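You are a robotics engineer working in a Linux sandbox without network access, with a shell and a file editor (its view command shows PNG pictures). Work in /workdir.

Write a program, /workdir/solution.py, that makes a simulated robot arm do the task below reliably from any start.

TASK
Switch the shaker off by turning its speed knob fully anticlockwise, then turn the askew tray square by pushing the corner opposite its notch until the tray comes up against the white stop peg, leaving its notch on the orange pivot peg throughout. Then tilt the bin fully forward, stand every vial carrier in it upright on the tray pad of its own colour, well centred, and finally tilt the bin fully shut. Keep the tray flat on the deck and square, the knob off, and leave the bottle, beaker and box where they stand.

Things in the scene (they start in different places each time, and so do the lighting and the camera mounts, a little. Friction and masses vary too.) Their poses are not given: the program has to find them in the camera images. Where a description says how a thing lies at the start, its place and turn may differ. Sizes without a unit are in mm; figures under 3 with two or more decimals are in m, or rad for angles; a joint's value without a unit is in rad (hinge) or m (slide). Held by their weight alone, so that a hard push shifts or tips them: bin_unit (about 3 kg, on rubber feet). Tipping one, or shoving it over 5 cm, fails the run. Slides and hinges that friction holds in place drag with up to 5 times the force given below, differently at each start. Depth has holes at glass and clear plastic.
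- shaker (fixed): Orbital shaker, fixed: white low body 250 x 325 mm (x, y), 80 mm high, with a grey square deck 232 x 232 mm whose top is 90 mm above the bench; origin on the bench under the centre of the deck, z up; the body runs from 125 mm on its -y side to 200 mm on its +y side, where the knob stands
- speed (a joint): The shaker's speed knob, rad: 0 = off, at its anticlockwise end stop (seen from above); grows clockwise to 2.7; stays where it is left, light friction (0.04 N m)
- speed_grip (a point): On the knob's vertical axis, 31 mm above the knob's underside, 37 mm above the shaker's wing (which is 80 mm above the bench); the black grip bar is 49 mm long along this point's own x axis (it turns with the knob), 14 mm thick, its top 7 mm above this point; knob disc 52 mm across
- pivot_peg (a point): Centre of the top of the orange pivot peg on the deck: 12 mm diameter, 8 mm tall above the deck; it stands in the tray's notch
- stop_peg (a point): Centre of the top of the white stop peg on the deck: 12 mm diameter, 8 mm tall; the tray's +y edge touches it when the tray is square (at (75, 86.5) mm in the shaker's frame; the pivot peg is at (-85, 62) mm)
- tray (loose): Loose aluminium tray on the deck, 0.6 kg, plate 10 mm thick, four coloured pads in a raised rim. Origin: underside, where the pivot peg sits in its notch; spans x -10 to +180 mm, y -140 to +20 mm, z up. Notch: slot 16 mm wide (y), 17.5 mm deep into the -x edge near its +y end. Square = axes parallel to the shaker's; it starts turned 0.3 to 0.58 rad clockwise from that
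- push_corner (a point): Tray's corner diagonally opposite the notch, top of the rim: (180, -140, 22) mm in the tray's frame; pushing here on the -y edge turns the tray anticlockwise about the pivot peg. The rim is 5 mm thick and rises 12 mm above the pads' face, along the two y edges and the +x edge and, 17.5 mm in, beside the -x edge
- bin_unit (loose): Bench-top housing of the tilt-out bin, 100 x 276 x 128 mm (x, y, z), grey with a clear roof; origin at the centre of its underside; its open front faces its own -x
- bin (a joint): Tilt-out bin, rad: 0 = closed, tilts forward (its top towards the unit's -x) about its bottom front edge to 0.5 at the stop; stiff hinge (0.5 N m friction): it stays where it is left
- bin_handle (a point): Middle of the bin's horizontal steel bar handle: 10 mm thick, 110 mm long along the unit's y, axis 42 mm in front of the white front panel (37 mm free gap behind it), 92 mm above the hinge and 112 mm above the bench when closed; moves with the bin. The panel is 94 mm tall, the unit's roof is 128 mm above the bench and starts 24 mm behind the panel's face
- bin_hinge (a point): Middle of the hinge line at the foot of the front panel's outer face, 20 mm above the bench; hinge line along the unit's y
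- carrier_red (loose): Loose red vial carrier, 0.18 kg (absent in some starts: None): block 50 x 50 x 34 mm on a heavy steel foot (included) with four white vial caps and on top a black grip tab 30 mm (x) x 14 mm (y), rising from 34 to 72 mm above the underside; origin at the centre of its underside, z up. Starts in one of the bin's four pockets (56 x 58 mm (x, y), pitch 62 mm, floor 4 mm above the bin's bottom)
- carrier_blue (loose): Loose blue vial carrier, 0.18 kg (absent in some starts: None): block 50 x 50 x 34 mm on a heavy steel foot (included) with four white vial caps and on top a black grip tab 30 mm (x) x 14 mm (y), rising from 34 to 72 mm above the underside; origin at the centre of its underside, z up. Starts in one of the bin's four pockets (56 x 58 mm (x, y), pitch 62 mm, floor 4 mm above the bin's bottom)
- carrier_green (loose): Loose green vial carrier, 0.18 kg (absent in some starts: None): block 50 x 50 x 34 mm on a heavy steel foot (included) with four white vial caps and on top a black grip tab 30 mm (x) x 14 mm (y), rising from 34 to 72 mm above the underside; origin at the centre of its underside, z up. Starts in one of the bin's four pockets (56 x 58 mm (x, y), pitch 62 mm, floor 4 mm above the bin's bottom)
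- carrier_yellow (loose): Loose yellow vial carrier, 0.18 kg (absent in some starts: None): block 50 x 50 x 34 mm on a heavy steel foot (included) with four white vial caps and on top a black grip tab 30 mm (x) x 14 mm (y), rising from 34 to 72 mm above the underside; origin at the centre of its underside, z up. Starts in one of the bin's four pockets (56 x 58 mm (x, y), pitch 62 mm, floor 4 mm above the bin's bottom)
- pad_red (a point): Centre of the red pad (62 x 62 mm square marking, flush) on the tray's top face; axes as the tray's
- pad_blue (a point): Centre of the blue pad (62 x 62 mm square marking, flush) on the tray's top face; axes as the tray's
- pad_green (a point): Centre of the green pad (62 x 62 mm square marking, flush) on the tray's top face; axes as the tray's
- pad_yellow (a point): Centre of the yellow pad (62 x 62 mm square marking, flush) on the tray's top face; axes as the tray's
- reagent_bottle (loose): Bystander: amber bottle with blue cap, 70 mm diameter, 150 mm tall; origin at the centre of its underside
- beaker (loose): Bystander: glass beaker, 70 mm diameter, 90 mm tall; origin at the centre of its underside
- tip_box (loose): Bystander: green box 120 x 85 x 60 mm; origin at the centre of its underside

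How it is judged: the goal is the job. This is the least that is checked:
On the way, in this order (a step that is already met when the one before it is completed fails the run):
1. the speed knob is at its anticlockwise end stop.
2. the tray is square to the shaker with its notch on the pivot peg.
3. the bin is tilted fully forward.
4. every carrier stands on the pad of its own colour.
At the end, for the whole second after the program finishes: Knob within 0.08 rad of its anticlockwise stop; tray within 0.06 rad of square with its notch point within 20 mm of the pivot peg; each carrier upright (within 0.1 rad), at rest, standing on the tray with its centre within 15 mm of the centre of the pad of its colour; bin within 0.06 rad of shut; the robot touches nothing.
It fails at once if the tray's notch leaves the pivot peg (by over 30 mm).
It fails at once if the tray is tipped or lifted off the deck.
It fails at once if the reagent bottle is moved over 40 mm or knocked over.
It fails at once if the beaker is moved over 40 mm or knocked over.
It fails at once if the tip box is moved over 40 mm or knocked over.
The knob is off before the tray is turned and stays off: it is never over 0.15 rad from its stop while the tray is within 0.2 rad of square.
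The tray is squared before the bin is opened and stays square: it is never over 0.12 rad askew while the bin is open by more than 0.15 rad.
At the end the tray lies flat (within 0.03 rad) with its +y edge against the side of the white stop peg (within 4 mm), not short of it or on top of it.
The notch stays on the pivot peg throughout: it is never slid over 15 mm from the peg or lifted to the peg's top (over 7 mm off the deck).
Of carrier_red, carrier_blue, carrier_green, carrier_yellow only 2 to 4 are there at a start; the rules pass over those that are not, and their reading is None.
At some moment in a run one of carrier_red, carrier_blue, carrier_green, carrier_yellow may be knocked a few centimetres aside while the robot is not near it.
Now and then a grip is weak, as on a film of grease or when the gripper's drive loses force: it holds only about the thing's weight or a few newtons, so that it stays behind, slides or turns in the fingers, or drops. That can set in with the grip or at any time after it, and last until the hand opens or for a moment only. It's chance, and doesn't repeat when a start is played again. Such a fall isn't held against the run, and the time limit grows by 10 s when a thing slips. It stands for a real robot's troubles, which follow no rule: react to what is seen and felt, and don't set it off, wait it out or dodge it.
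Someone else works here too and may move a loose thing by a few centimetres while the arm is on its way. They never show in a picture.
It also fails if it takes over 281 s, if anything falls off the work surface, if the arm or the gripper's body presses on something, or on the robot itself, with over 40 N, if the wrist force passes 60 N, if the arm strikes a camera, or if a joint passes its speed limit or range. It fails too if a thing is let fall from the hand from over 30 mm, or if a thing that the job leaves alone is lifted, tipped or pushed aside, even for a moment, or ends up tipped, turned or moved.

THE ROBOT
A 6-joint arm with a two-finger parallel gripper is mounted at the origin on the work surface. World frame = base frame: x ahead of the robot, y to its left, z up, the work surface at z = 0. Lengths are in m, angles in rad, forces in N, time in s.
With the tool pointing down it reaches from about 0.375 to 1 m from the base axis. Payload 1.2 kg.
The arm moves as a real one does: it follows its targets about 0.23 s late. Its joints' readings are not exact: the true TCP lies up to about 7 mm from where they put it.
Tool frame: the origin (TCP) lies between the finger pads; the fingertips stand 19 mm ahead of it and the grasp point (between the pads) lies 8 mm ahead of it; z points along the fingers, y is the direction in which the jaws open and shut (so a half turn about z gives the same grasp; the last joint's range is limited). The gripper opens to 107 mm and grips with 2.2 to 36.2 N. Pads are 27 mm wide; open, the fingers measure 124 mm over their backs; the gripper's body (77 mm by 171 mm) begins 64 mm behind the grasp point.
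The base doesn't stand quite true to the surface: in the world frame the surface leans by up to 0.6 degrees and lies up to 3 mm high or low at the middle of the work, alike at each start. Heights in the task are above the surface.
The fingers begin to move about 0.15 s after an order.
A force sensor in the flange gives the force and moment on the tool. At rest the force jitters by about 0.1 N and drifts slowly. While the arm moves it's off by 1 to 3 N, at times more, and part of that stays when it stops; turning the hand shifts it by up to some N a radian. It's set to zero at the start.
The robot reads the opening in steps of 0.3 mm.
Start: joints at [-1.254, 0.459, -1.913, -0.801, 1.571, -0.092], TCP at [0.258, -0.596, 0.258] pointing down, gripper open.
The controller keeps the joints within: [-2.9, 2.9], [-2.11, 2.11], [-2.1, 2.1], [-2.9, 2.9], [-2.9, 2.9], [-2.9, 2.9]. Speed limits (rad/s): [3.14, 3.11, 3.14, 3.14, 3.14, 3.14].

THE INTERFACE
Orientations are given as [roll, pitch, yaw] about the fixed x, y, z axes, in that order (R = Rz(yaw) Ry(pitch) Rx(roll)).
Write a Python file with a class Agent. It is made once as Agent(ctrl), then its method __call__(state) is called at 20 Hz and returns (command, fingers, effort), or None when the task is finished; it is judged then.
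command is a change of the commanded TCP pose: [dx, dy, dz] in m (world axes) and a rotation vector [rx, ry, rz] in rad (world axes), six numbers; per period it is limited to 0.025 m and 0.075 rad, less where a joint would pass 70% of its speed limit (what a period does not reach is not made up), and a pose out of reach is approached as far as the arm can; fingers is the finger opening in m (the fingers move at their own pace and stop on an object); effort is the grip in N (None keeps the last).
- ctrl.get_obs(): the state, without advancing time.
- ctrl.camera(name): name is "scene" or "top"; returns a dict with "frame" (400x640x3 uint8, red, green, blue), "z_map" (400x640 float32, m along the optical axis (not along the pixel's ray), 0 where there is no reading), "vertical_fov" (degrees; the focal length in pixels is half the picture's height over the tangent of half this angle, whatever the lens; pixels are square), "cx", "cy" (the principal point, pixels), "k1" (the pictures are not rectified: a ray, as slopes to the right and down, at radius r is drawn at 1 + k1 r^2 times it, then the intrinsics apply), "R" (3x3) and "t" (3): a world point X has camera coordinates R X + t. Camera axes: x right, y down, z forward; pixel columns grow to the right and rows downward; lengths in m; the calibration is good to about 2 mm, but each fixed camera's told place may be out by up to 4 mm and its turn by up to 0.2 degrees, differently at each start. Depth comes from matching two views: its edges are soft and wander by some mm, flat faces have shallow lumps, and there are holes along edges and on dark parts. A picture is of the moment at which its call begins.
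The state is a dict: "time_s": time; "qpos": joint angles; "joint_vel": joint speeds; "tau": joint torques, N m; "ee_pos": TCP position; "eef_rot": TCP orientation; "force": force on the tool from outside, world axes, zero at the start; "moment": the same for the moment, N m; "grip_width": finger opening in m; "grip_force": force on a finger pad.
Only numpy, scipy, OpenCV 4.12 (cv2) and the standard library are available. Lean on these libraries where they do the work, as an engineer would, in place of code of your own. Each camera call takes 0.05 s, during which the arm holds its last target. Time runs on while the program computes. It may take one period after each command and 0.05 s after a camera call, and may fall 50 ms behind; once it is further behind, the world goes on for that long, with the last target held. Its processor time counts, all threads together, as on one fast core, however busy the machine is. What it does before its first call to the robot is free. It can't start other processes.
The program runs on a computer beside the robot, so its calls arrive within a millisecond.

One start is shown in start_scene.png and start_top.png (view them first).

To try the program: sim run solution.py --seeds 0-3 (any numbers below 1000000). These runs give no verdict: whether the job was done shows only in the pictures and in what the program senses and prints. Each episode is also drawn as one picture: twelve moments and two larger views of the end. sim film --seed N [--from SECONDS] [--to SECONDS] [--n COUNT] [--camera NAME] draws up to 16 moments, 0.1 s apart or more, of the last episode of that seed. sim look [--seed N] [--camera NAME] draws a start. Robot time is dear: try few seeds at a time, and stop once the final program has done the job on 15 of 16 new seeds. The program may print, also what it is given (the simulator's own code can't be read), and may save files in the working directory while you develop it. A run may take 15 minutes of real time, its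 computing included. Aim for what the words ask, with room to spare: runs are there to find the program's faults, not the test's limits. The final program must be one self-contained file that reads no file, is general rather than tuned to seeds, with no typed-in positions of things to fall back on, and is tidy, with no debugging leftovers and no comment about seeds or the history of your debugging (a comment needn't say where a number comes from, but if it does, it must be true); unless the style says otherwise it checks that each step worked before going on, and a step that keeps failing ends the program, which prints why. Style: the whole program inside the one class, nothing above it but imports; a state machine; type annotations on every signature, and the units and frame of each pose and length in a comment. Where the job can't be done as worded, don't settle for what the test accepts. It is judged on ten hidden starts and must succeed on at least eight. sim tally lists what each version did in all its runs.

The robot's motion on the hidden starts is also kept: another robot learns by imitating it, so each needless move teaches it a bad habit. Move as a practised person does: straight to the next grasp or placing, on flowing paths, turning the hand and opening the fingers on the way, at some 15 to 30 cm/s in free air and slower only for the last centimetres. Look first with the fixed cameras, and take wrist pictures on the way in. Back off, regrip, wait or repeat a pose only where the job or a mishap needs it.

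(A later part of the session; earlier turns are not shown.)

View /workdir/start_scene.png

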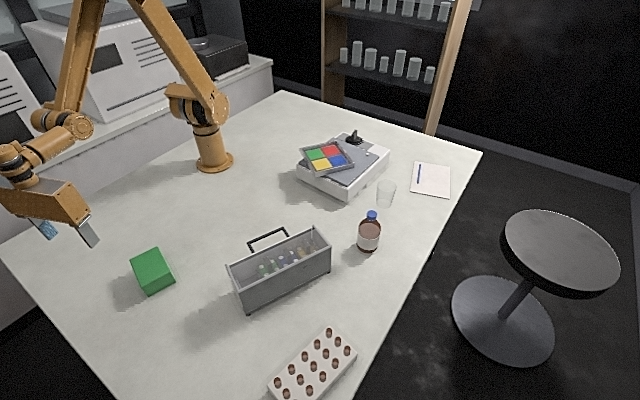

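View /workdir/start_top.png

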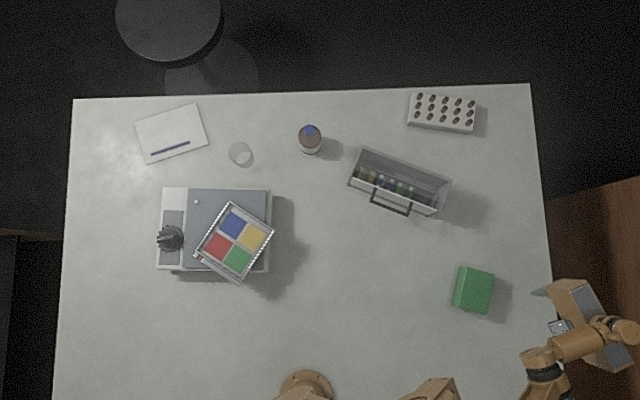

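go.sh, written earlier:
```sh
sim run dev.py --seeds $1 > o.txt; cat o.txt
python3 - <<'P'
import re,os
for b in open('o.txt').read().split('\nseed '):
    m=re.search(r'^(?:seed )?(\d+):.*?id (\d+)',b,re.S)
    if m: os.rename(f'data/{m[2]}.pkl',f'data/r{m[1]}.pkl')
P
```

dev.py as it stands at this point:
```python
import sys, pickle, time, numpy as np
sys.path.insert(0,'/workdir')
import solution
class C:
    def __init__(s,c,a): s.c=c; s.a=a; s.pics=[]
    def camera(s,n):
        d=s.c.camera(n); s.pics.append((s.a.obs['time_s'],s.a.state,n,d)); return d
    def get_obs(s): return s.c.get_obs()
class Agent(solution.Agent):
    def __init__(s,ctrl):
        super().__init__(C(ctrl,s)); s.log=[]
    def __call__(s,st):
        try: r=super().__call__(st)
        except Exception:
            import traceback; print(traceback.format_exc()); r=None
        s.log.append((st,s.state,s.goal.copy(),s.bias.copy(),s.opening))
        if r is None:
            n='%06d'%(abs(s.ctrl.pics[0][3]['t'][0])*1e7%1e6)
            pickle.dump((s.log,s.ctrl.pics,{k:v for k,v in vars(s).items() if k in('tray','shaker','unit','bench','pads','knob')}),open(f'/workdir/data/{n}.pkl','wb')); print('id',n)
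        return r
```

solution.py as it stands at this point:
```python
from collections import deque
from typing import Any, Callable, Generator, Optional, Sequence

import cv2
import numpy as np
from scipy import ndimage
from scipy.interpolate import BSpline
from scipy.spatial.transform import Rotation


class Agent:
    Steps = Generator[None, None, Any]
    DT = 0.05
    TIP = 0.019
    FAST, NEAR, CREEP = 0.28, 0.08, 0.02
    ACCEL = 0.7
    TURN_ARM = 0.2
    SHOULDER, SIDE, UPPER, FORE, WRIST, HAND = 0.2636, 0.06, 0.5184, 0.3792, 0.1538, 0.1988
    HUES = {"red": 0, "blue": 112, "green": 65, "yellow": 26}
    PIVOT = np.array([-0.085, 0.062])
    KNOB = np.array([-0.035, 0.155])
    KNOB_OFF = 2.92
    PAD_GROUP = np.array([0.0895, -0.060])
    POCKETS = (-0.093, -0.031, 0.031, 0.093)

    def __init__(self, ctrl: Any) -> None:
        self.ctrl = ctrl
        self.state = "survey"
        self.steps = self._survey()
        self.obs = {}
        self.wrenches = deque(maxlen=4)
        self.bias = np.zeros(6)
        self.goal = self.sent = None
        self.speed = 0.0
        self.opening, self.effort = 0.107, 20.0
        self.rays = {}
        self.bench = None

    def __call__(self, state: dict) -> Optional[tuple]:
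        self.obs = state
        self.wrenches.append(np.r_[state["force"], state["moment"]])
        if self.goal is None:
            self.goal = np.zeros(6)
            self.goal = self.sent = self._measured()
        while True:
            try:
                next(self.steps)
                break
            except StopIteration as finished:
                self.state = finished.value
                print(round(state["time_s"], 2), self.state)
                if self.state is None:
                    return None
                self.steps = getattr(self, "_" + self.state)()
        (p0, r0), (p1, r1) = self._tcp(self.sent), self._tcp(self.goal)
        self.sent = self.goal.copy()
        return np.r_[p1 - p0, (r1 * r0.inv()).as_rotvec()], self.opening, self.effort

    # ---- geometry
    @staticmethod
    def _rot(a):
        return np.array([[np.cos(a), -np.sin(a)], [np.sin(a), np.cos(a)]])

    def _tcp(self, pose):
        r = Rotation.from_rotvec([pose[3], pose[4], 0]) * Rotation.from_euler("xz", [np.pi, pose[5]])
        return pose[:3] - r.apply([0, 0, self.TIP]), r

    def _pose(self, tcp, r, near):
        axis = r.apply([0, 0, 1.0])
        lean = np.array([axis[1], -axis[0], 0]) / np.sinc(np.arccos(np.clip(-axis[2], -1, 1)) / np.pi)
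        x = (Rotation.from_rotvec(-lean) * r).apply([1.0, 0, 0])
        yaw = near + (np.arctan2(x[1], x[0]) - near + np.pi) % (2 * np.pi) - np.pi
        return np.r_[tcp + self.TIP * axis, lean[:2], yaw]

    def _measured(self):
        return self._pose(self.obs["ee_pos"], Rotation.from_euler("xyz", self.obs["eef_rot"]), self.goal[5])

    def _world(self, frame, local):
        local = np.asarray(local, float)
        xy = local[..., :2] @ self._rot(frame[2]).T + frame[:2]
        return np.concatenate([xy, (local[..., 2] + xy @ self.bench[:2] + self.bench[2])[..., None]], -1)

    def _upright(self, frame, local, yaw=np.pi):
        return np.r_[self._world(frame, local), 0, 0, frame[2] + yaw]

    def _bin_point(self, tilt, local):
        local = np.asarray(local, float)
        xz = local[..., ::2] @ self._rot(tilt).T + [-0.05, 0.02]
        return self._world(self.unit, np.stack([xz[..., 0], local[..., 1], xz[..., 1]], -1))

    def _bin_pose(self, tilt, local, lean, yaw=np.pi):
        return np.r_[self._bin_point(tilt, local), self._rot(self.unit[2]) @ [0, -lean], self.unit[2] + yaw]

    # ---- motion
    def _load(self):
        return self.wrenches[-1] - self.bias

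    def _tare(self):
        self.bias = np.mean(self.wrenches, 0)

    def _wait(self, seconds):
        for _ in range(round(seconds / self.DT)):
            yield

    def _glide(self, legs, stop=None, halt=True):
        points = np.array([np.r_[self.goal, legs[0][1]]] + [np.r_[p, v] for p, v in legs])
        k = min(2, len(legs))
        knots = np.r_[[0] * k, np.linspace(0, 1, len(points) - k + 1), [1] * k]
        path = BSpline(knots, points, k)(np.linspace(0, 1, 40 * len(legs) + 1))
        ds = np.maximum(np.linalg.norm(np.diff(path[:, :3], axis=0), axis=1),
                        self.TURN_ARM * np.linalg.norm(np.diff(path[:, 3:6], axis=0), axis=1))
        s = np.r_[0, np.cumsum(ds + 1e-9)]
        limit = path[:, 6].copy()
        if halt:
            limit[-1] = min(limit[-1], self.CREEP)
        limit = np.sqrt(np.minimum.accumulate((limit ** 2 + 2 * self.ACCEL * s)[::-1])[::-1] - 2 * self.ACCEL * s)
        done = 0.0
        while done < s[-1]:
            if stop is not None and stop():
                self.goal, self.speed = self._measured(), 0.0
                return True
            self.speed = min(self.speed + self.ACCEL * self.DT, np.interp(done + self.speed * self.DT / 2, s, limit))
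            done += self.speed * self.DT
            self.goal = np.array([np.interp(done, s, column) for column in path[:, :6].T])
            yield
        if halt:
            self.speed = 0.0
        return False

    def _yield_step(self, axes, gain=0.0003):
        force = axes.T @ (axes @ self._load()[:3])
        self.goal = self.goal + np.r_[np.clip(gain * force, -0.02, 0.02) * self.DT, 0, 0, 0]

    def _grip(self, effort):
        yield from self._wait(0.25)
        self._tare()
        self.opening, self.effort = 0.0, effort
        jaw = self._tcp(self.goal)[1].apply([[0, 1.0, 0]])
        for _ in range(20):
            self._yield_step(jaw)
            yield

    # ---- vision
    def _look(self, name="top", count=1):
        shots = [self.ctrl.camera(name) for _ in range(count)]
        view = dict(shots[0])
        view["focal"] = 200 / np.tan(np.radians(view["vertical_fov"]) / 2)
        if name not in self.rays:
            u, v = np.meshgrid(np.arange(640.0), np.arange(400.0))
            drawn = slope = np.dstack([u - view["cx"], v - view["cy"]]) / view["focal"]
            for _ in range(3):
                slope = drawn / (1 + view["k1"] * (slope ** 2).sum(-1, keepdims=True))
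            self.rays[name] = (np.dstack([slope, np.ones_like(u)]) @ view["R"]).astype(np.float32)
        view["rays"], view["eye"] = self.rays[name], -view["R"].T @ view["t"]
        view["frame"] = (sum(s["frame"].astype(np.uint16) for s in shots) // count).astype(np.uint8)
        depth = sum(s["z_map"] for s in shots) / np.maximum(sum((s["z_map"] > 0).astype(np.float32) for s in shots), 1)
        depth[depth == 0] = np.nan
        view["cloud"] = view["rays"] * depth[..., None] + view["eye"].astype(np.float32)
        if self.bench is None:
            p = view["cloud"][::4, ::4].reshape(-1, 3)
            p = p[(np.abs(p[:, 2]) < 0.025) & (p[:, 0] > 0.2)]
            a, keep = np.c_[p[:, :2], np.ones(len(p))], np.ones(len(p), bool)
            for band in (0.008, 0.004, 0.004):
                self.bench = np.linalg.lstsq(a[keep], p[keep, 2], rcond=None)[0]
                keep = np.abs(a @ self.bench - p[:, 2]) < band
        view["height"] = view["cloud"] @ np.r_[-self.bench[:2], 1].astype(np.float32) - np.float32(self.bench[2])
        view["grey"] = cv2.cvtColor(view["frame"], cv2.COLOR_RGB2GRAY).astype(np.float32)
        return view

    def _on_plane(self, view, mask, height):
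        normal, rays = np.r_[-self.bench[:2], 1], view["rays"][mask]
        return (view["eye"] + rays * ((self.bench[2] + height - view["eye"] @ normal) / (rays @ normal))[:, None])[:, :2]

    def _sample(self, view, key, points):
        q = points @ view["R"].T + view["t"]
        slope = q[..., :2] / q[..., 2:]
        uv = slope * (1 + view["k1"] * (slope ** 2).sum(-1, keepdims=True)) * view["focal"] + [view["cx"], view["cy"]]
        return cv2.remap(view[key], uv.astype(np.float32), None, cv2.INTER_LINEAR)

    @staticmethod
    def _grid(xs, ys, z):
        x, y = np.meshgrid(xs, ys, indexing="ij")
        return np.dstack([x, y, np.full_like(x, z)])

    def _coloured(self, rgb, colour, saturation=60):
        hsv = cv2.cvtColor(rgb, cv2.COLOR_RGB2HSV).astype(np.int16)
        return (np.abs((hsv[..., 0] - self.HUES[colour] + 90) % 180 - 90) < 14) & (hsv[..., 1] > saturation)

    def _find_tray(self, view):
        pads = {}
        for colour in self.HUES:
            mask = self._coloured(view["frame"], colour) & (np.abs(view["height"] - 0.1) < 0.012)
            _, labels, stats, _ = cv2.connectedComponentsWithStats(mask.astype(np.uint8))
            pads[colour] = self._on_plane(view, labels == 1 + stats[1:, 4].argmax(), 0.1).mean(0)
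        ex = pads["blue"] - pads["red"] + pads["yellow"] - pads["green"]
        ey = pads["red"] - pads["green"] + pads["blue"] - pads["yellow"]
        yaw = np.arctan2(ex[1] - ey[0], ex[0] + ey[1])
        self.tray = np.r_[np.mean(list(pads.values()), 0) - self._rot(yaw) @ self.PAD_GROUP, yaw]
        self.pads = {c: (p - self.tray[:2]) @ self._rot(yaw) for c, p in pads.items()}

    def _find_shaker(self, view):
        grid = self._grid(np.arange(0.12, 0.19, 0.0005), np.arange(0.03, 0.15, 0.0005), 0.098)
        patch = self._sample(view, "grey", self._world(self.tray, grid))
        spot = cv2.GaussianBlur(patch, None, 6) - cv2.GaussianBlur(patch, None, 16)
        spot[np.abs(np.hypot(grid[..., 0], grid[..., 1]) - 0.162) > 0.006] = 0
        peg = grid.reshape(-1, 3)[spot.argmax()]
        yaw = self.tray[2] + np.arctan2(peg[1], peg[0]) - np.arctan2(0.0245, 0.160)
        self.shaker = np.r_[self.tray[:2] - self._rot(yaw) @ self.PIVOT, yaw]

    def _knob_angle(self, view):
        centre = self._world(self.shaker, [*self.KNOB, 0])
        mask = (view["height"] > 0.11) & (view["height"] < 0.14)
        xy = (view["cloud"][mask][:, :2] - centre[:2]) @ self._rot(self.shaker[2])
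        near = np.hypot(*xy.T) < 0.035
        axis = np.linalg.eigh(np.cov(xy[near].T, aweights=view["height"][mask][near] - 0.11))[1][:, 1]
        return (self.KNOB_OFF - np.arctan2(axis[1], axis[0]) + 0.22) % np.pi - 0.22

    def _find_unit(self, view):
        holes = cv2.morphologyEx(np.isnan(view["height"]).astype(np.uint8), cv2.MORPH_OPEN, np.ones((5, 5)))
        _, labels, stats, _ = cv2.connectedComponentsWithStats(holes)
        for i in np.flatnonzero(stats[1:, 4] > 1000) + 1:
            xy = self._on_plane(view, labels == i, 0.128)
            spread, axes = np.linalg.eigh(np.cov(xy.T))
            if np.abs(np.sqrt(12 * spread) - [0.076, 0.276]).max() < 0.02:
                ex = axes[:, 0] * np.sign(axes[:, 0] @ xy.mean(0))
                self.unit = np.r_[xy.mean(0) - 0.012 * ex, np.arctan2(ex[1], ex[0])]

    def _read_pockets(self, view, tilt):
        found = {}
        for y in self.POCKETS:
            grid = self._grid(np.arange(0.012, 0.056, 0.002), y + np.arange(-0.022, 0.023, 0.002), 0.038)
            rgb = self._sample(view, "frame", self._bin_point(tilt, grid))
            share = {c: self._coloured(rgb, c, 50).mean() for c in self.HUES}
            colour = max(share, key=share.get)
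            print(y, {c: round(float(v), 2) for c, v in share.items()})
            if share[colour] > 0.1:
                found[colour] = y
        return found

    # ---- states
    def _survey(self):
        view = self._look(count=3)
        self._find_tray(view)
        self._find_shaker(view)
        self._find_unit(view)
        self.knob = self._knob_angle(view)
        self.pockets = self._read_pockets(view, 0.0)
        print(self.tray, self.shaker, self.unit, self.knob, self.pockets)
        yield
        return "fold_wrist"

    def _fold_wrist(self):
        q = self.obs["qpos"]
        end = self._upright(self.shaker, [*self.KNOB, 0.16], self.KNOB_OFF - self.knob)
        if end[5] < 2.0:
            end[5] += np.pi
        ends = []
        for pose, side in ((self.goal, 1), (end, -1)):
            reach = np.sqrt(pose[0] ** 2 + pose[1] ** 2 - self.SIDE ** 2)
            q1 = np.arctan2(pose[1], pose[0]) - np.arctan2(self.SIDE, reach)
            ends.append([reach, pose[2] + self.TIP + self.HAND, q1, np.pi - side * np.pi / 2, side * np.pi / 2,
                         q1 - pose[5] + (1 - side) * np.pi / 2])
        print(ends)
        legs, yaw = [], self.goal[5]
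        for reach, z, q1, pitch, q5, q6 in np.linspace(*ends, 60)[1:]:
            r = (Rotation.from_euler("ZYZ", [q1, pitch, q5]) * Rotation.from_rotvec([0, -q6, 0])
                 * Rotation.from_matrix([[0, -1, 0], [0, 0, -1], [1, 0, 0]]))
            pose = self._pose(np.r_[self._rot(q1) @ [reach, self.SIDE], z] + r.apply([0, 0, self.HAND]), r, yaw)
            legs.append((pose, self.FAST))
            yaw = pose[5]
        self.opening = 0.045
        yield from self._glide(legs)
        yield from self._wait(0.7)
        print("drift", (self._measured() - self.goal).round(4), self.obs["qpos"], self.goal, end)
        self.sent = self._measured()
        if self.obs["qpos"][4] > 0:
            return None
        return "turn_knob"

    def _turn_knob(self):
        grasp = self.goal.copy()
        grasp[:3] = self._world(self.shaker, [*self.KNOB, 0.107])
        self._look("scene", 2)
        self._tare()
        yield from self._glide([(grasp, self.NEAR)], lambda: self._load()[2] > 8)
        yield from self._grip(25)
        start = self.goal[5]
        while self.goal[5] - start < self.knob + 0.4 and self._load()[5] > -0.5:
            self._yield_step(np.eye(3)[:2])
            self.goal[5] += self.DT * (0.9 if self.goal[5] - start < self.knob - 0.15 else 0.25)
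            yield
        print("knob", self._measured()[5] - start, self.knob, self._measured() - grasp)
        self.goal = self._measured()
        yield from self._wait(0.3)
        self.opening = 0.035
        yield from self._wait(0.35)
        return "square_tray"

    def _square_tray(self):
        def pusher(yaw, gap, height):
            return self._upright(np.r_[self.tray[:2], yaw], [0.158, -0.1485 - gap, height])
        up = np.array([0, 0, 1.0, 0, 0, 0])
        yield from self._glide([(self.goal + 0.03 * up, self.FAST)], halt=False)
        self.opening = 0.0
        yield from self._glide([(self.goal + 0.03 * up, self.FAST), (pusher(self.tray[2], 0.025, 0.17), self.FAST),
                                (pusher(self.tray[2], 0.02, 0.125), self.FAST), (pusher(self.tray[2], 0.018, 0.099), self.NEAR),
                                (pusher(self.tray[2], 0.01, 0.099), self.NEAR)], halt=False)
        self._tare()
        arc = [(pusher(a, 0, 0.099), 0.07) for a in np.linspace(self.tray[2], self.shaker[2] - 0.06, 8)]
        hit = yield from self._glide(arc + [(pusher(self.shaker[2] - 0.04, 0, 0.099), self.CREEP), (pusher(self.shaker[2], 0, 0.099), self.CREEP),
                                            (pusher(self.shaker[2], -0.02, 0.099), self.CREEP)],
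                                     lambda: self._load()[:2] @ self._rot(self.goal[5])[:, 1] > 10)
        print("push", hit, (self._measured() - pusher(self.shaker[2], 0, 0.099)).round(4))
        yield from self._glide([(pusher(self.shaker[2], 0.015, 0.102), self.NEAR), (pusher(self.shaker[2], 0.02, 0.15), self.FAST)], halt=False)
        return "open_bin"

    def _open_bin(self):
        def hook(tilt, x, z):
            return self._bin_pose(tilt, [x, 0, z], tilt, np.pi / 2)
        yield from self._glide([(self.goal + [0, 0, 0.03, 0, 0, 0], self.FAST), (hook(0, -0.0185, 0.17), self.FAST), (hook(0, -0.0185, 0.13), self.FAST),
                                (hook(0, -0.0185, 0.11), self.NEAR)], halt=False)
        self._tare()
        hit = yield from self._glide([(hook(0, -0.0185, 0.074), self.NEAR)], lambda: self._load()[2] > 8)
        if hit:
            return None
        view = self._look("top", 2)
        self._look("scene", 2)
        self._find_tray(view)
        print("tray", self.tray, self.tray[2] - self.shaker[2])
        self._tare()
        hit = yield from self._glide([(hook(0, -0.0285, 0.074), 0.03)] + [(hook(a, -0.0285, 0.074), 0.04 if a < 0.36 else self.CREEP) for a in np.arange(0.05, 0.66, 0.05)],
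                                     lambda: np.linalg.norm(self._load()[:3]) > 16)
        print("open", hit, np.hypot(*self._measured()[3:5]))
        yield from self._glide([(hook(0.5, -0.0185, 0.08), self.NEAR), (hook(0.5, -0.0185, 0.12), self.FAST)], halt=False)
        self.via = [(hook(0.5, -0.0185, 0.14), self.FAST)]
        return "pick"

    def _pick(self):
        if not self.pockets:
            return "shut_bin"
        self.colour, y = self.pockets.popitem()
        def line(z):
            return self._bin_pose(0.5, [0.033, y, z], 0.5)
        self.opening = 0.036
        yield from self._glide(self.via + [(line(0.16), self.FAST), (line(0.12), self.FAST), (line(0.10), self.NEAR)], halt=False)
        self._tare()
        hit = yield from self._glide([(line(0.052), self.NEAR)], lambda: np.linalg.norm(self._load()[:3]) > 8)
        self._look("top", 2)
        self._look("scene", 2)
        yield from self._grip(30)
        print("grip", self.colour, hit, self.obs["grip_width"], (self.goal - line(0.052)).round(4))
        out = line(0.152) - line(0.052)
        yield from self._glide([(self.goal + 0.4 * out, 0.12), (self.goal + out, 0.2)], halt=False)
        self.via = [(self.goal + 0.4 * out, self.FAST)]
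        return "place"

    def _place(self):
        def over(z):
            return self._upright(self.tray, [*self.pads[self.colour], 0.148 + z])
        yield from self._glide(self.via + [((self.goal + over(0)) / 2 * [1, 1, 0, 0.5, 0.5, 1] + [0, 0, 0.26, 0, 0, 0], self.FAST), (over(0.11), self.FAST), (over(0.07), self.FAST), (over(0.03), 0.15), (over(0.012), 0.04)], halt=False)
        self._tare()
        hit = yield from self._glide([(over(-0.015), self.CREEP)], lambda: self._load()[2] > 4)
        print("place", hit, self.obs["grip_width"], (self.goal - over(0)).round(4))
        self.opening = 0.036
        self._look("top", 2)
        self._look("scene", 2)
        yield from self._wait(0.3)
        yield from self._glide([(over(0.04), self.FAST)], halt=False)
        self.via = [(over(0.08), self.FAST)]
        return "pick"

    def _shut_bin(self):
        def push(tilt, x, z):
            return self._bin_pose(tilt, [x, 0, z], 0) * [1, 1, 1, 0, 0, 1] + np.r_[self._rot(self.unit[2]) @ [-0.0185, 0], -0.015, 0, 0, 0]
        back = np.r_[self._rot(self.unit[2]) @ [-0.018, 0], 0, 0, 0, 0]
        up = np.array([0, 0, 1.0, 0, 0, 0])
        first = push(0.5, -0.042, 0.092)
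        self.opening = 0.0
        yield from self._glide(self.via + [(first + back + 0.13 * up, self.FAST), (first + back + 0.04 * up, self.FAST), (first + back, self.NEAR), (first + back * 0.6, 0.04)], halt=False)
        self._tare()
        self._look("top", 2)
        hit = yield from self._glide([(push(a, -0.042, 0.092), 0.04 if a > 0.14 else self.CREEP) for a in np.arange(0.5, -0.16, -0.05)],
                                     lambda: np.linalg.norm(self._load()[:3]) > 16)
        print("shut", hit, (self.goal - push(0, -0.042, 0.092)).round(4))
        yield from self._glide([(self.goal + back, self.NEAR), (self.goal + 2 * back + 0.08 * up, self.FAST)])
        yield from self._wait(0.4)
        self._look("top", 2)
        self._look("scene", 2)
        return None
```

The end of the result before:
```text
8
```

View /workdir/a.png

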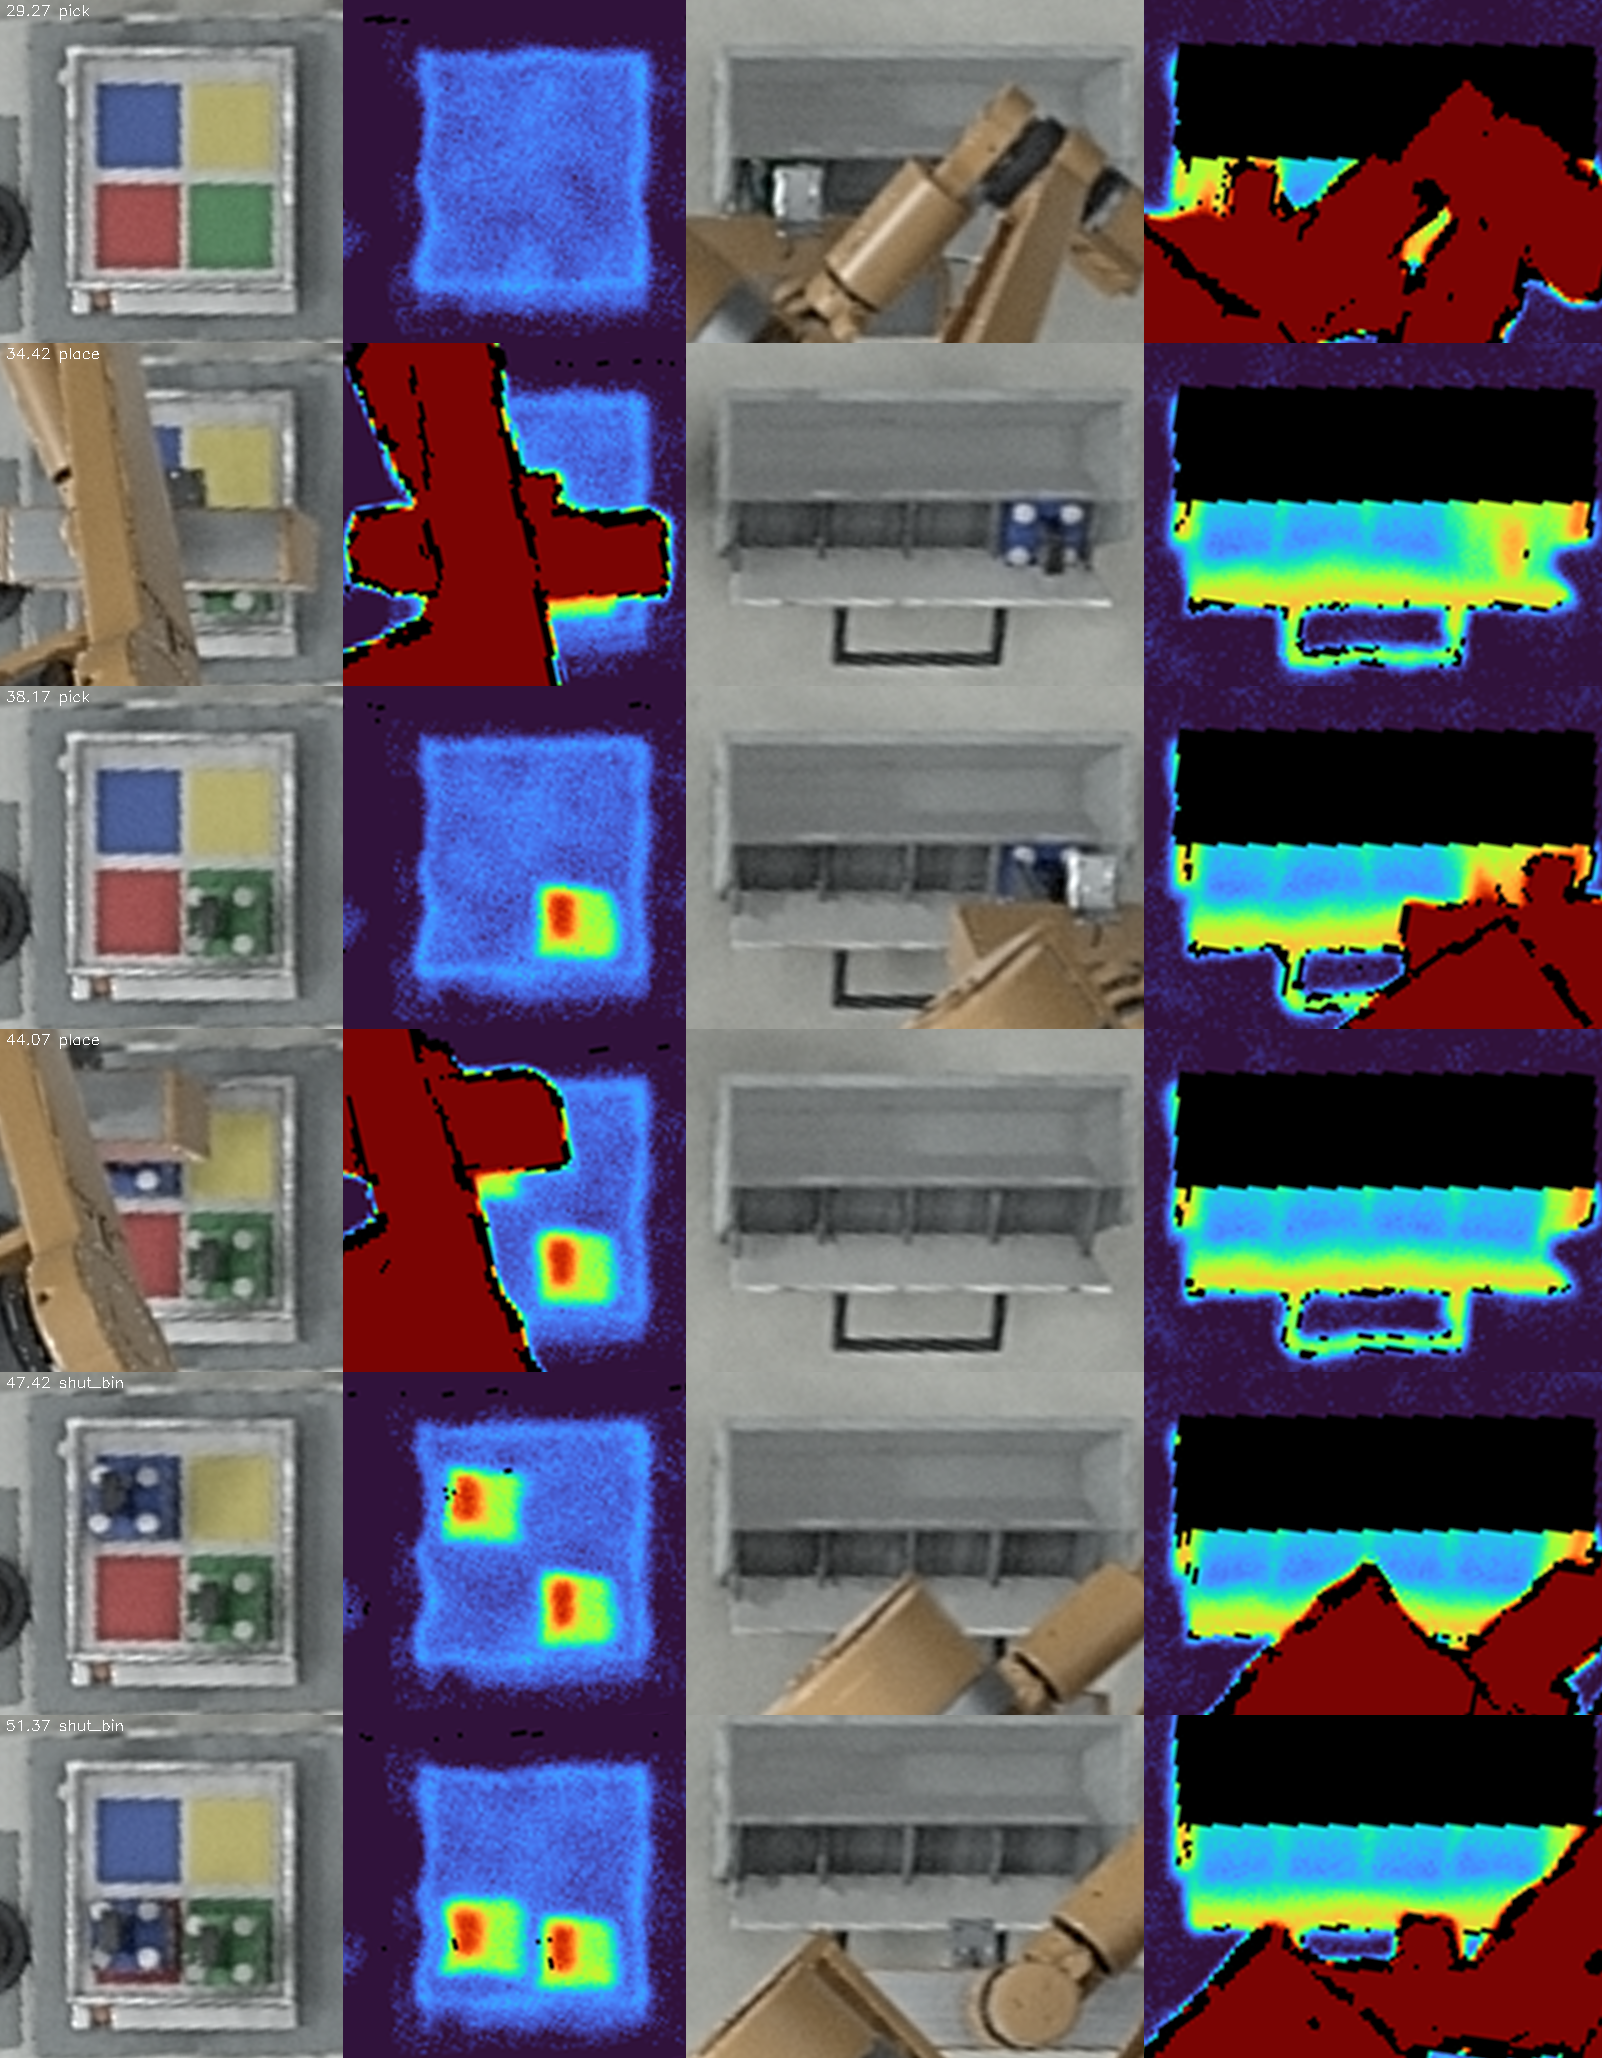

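```bash
cd /workdir; python3 - <<'E'
s=open('solution.py').read()
a=s.index('    def _open_bin'); b=s.index('    def _pick')
s=s[:a]+'''    def _spreader(self, width, depth):
        tilts = np.linspace(0, 0.7, 15)
        span = np.array([[0.024, 0.106] - self._rot(a) @ [-0.042, 0.092] for a in tilts])
        widths = np.hypot(*span.T) - 0.022
        lean = np.interp(width, widths, np.arctan2(span[:, 1], span[:, 0]))
        x, z = [0.024, 0.106] - self._rot(lean) @ [max(width, widths[0]) / 2 + 0.0085, depth]
        return self._bin_pose(0, [x, 0, z], lean, np.pi / 2), np.interp(width, widths, tilts)

    def _open_bin(self):
        def entry(depth):
            return self._spreader(0, depth)[0]
        self.opening = 0.031
        yield from self._glide([(self.goal + [0, 0, 0.03, 0, 0, 0], self.FAST), (entry(-0.065), self.FAST), (entry(-0.035), 0.2),
                                (entry(-0.015), 0.05)], halt=False)
        self._tare()
        hit = yield from self._glide([(entry(0.016), 0.04)], lambda: self._load()[2] > 6)
        if hit:
            print("blocked", self.goal - entry(0.016))
            return None
        view = self._look("top", 2)
        self._find_tray(view)
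        print("tray", self.tray, self.tray[2] - self.shaker[2])
        yield from self._wait(0.2)
        self._tare()
        self.effort = 36.0
        give = np.zeros(6)
        widths = deque([self.obs["grip_width"]] * 6, maxlen=6)
        while self.opening < 0.107 or widths[-1] - widths[0] > 0.0005:
            self.opening = min(self.opening + 0.03 * self.DT, 0.107)
            widths.append(self.obs["grip_width"])
            give[:3] += self.DT * self._load()[:3] * [0.0005, 0.0005, 0.0002]
            pose, tilt = self._spreader(2 * widths[-1] - widths[0], 0.016)
            self.goal = pose + give
            yield
        print("open", tilt, widths[-1], (self._measured() - pose).round(4), give.round(4), self._load().round(1))
        self.opening = widths[-1] - 0.016
        yield from self._wait(0.25)
        yield from self._glide([(self._spreader(widths[-1], -0.025)[0] + give, 0.15)], halt=False)
        self.via = [(self._spreader(widths[-1], -0.05)[0], self.FAST)]
        return "pick"

'''+s[b:]
a=s.index('    def _shut_bin')
s=s[:a]+'''    def _shut_bin(self):
        ahead = np.r_[self._rot(self.unit[2])[:, 0], 0, 0, 0, 0]
        up = np.array([0, 0, 1.0, 0, 0, 0])
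        first = self._bin_pose(0.5, [0, 0, 0.094], -0.2) - 0.0155 * ahead - 0.009 * up
        self.opening = 0.0
        yield from self._glide(self.via + [(first - 0.012 * ahead + 0.11 * up, self.FAST), (first - 0.01 * ahead + 0.04 * up, 0.2), (first - 0.01 * ahead + 0.004 * up, 0.06), (first - 0.008 * ahead, 0.03)], halt=False)
        self._look("top", 2)
        yield
        self._tare()
        hit = yield from self._glide([(first + 0.015 * ahead, self.CREEP)], lambda: -self._load() @ ahead > 3)
        print("touch", hit, (self.goal - first) @ ahead)
        start, travel, give, pushes = self.goal.copy(), 0.0, 0.0, []
        while True:
            push, down = -self._load() @ ahead, self._load()[2]
            travel += self.DT * 0.018
            x = -0.045 + max(0.0, travel - push / 3700)
            z = np.sqrt(0.094 ** 2 - x ** 2)
            wanted = max(2.0, (push * (z + 0.02) - 0.9) / (0.094 - x))
            give += self.DT * 0.0003 * (down - wanted)
            self.goal = start + travel * ahead + (z - 0.0825 + give) * up
            if x < -0.008:
                pushes.append(push)
            elif x > 0.012 or push > np.median(pushes[-10:]) + 6:
                break
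            if np.hypot(push, down) > 50:
                break
            yield
        print("shut", x, np.round(pushes[::6], 1), push, down, give)
        self.goal = self._measured()
        yield from self._glide([(self.goal - 0.008 * ahead, self.NEAR), (self.goal - 0.008 * ahead + 0.04 * up, self.FAST), (self.goal - 0.1 * ahead + 0.1 * up, self.FAST)])
        yield from self._wait(0.4)
        self._look("top", 2)
        self._look("scene", 2)
        return None
'''
s=s.replace('KNOB_OFF = 2.92','KNOB_OFF = 3.14').replace('+ 0.22) % np.pi - 0.22','+ 0.22) % np.pi - 0.22').replace('yield from self._grip(30)','yield from self._grip(15)').replace("self._load()[5] > -0.5","self._load()[5] > -0.45")
s=s.replace('''        print(ends)\n''','').replace('''            print(y, {c: round(float(v), 2) for c, v in share.items()})\n''','').replace('self._find_tray(view)\n        print("tray", self.tray,','self._find_tray(view)\n        print("tray", self.tray.round(4),')
open('solution.py','w').write(s)
E
sed -i 's/^import solution/import solution; np.set_printoptions(precision=4,suppress=True,linewidth=200)/' dev.py
bash go.sh 1-3
```

```text
seed 1: ran (22.76 s, 0.06 s of it while the program computed)
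  peaks (forces smoothed over 0.04 s; joint_speed as a share of its limit): {'wrist_N': 17.52, 'joint_speed': 0.38}
  printed:
    [ 0.4161  0.3118 -0.3296] [0.5085 0.2615 0.1319] [ 0.6339 -0.1483 -0.3388] 1.711350269935212 {'green': -0.031, 'yellow': 0.031, 'red': 0.093}
    0.26 fold_wrist
    drift [-0.0091 -0.0093 -0.0004 -0.0229 -0.0449 -0.0389] [ 0.6509  0.9414 -1.1627  2.5864 -1.5253 -0.8713] [ 0.4534  0.4106  0.1555  0.     -0.      4.7021] [0.4534 0.4106 0.1555 0.     0.     4.7021]
    8.01 turn_knob
    knob 1.7289318401861866 1.711350269935212 [ 0.0014 -0.0005  0.0002 -0.0031  0.0035  1.7289]
    13.41 square_tray
    push True [-0.0038 -0.0052  0.0017 -0.0063  0.0052 -0.0213]
    19.06 open_bin
    blocked [-0.0035  0.0016  0.0167  0.0005  0.0008  0.001 ]
    21.46 None
    id 794936
seed 2: ran (58.89 s, 0.19 s of it while the program computed)
  peaks (forces smoothed over 0.04 s; joint_speed as a share of its limit): {'wrist_N': 23.92, 'joint_speed': 0.4}; upsets: ['carrier_green knocked at 55.0 s']
  printed:
    [ 0.4204  0.2914 -0.6839] [ 0.4982  0.2206 -0.1076] [ 0.6195 -0.1329  0.229 ] 1.275478135194444 {'green': -0.093, 'red': 0.031, 'blue': 0.093}
    0.26 fold_wrist
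    drift [-0.0106 -0.0102 -0.0014 -0.0244 -0.0538 -0.0492] [ 0.5827  0.9307 -1.1774  2.5728 -1.5209 -1.1258] [ 0.4801  0.3784  0.1583  0.     -0.      4.8985] [0.4801 0.3784 0.1583 0.     0.     4.8985]
    8.01 turn_knob
    knob 1.28324911147946 1.275478135194444 [0.0017 0.0015 0.0002 0.0006 0.0013 1.2832]
    12.86 square_tray
    push True [-0.0033 -0.0037 -0.0002 -0.0075  0.0025 -0.0194]
    19.01 open_bin
    tray [ 0.4192  0.2897 -0.1202] -0.012516202700690468
    open 0.48301433175725816 0.09086 [ 0.0002 -0.0001 -0.      0.0031 -0.0155 -0.0002] [0.0021 0.0007 0.0002 0.     0.     0.    ] [ 4.1  2.9 -0.6 -0.2  0.5  1.1]
    24.61 pick
    grip blue False 0.01386 [-0.      0.0001  0.      0.      0.      0.    ]
    29.01 place
    place True 0.01386 [-0.0002  0.      0.001  -0.001   0.0012 -0.0009]
    32.46 pick
    grip red False 0.01386 [-0.      0.0001  0.      0.      0.      0.    ]
    37.06 place
    place True 0.01386 [-0.0003  0.      0.0004 -0.0013  0.0017 -0.001 ]
    40.81 pick
    grip green False 0.01386 [ 0. -0.  0.  0.  0.  0.]
    45.91 place
    place True 0.01386 [-0.0004  0.      0.     -0.0012  0.0021 -0.0009]
    49.86 pick
    49.86 shut_bin
    touch True -0.00031246389190232366
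    shut 0.012514393263576118 [ 6.2 11.6  9.8  9.7  9.9 10.1  9.7 10.1] 10.306744924768205 -2.1531232248235055 -0.00456085922056463
    57.31 None
    id 318851
seed 3: stopped at 62.10 s: the program stopped with an error, or used up its computing time (62.1 s)
  peaks (forces smoothed over 0.04 s; joint_speed as a share of its limit): {'wrist_N': 24.49, 'joint_speed': 0.4}; upsets: ['carrier_yellow knocked at 34.8 s']
  printed:
    Traceback (most recent call last):
      File "/workdir/dev.py", line 19, in __call__
        pickle.dump((s.log,s.ctrl.pics,{k:v for k,v in vars(s).items() if k in('tray','shaker','unit','bench','pads','knob')}),open(f'/workdir/data/{n}.pkl','wb')); print('id',n)
        ~~~~~~~~~~~^^^^^^^^^^^^^^^^^^^^^^^^^^^^^^^^^^^^^^^^^^^^^^^^^^^^^^^^^^^^^^^^^^^^^^^^^^^^^^^^^^^^^^^^^^^^^^^^^^^^^^^^^^^^^^^^^^^^^^^^^^^^^^^^^^^^^^^^^^^^^^^^
    OSError: [Errno 27] File too large
    [ 0.3979  0.2722 -0.5071] [0.4846 0.2127 0.0286] [ 0.5919 -0.337  -0.1381] 1.8719051582520028 {'red': -0.093, 'green': -0.031, 'yellow': 0.093}
    0.2 fold_wrist
    drift [-0.0049 -0.0049  0.0002 -0.0154 -0.0239 -0.0208] [ 0.5924  0.8927 -1.269   2.5394 -1.5447 -0.6836] [ 0.4452  0.3666  0.1579 -0.     -0.      4.4383] [0.4452 0.3666 0.1579 0.     0.     4.4383]
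    7.75 turn_knob
    knob 1.8959185291725271 1.8719051582520028 [ 0.0067  0.0058  0.0003  0.004  -0.0068  1.8959]
    13.3 square_tray
    push True [-0.      0.0011 -0.0001 -0.0066 -0.0031 -0.008 ]
    19.55 open_bin
    tray [0.3965 0.274  0.0058] -0.022770657892863297
    open 0.4795324407210292 0.09055200000000001 [ 0.0011 -0.0002  0.0003 -0.0029 -0.0148  0.0007] [ 0.0037 -0.0005  0.0007  0.      0.      0.    ] [ 7.7  0.7 -4.  -0.   0.2  0.7]
    25.8 pick
    grip yellow False 0.01386 [0.0001 0.0008 0.     0.     0.     0.    ]
    30.2 place
    place True 0.01386 [-0.0003  0.0001  0.0024  0.0001  0.0011  0.0003]
    33.95 pick
    grip green False 0.01386 [0.0001 0.0006 0.     0.     0.     0.    ]
    39.15 place
    place True 0.01386 [-0.0003  0.0001  0.002   0.0002  0.001   0.0003]
    43.3 pick
    grip red False 0.01386 [0.0001 0.0008 0.     0.     0.     0.    ]
    48.7 place
    place False 0.000616 [ 0.     0.    -0.015  0.     0.     0.   ]
    54.0 pick
    54.0 shut_bin
    touch True 0.0012692652879824932
    shut 0.004324643176373162 [ 3.2 10.3 12.3 12.  11.9 11.1 11.  10.4] 17.298820247419208 5.045068821324396 -0.000711084548759944
    61.9 None
seed 1 drawn, picture: /workdir/pics/film_19_1.png
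seed 2 drawn, picture: /workdir/pics/film_19_2.png
seed 3 drawn, picture: /workdir/pics/film_19_3.png
3 run
```

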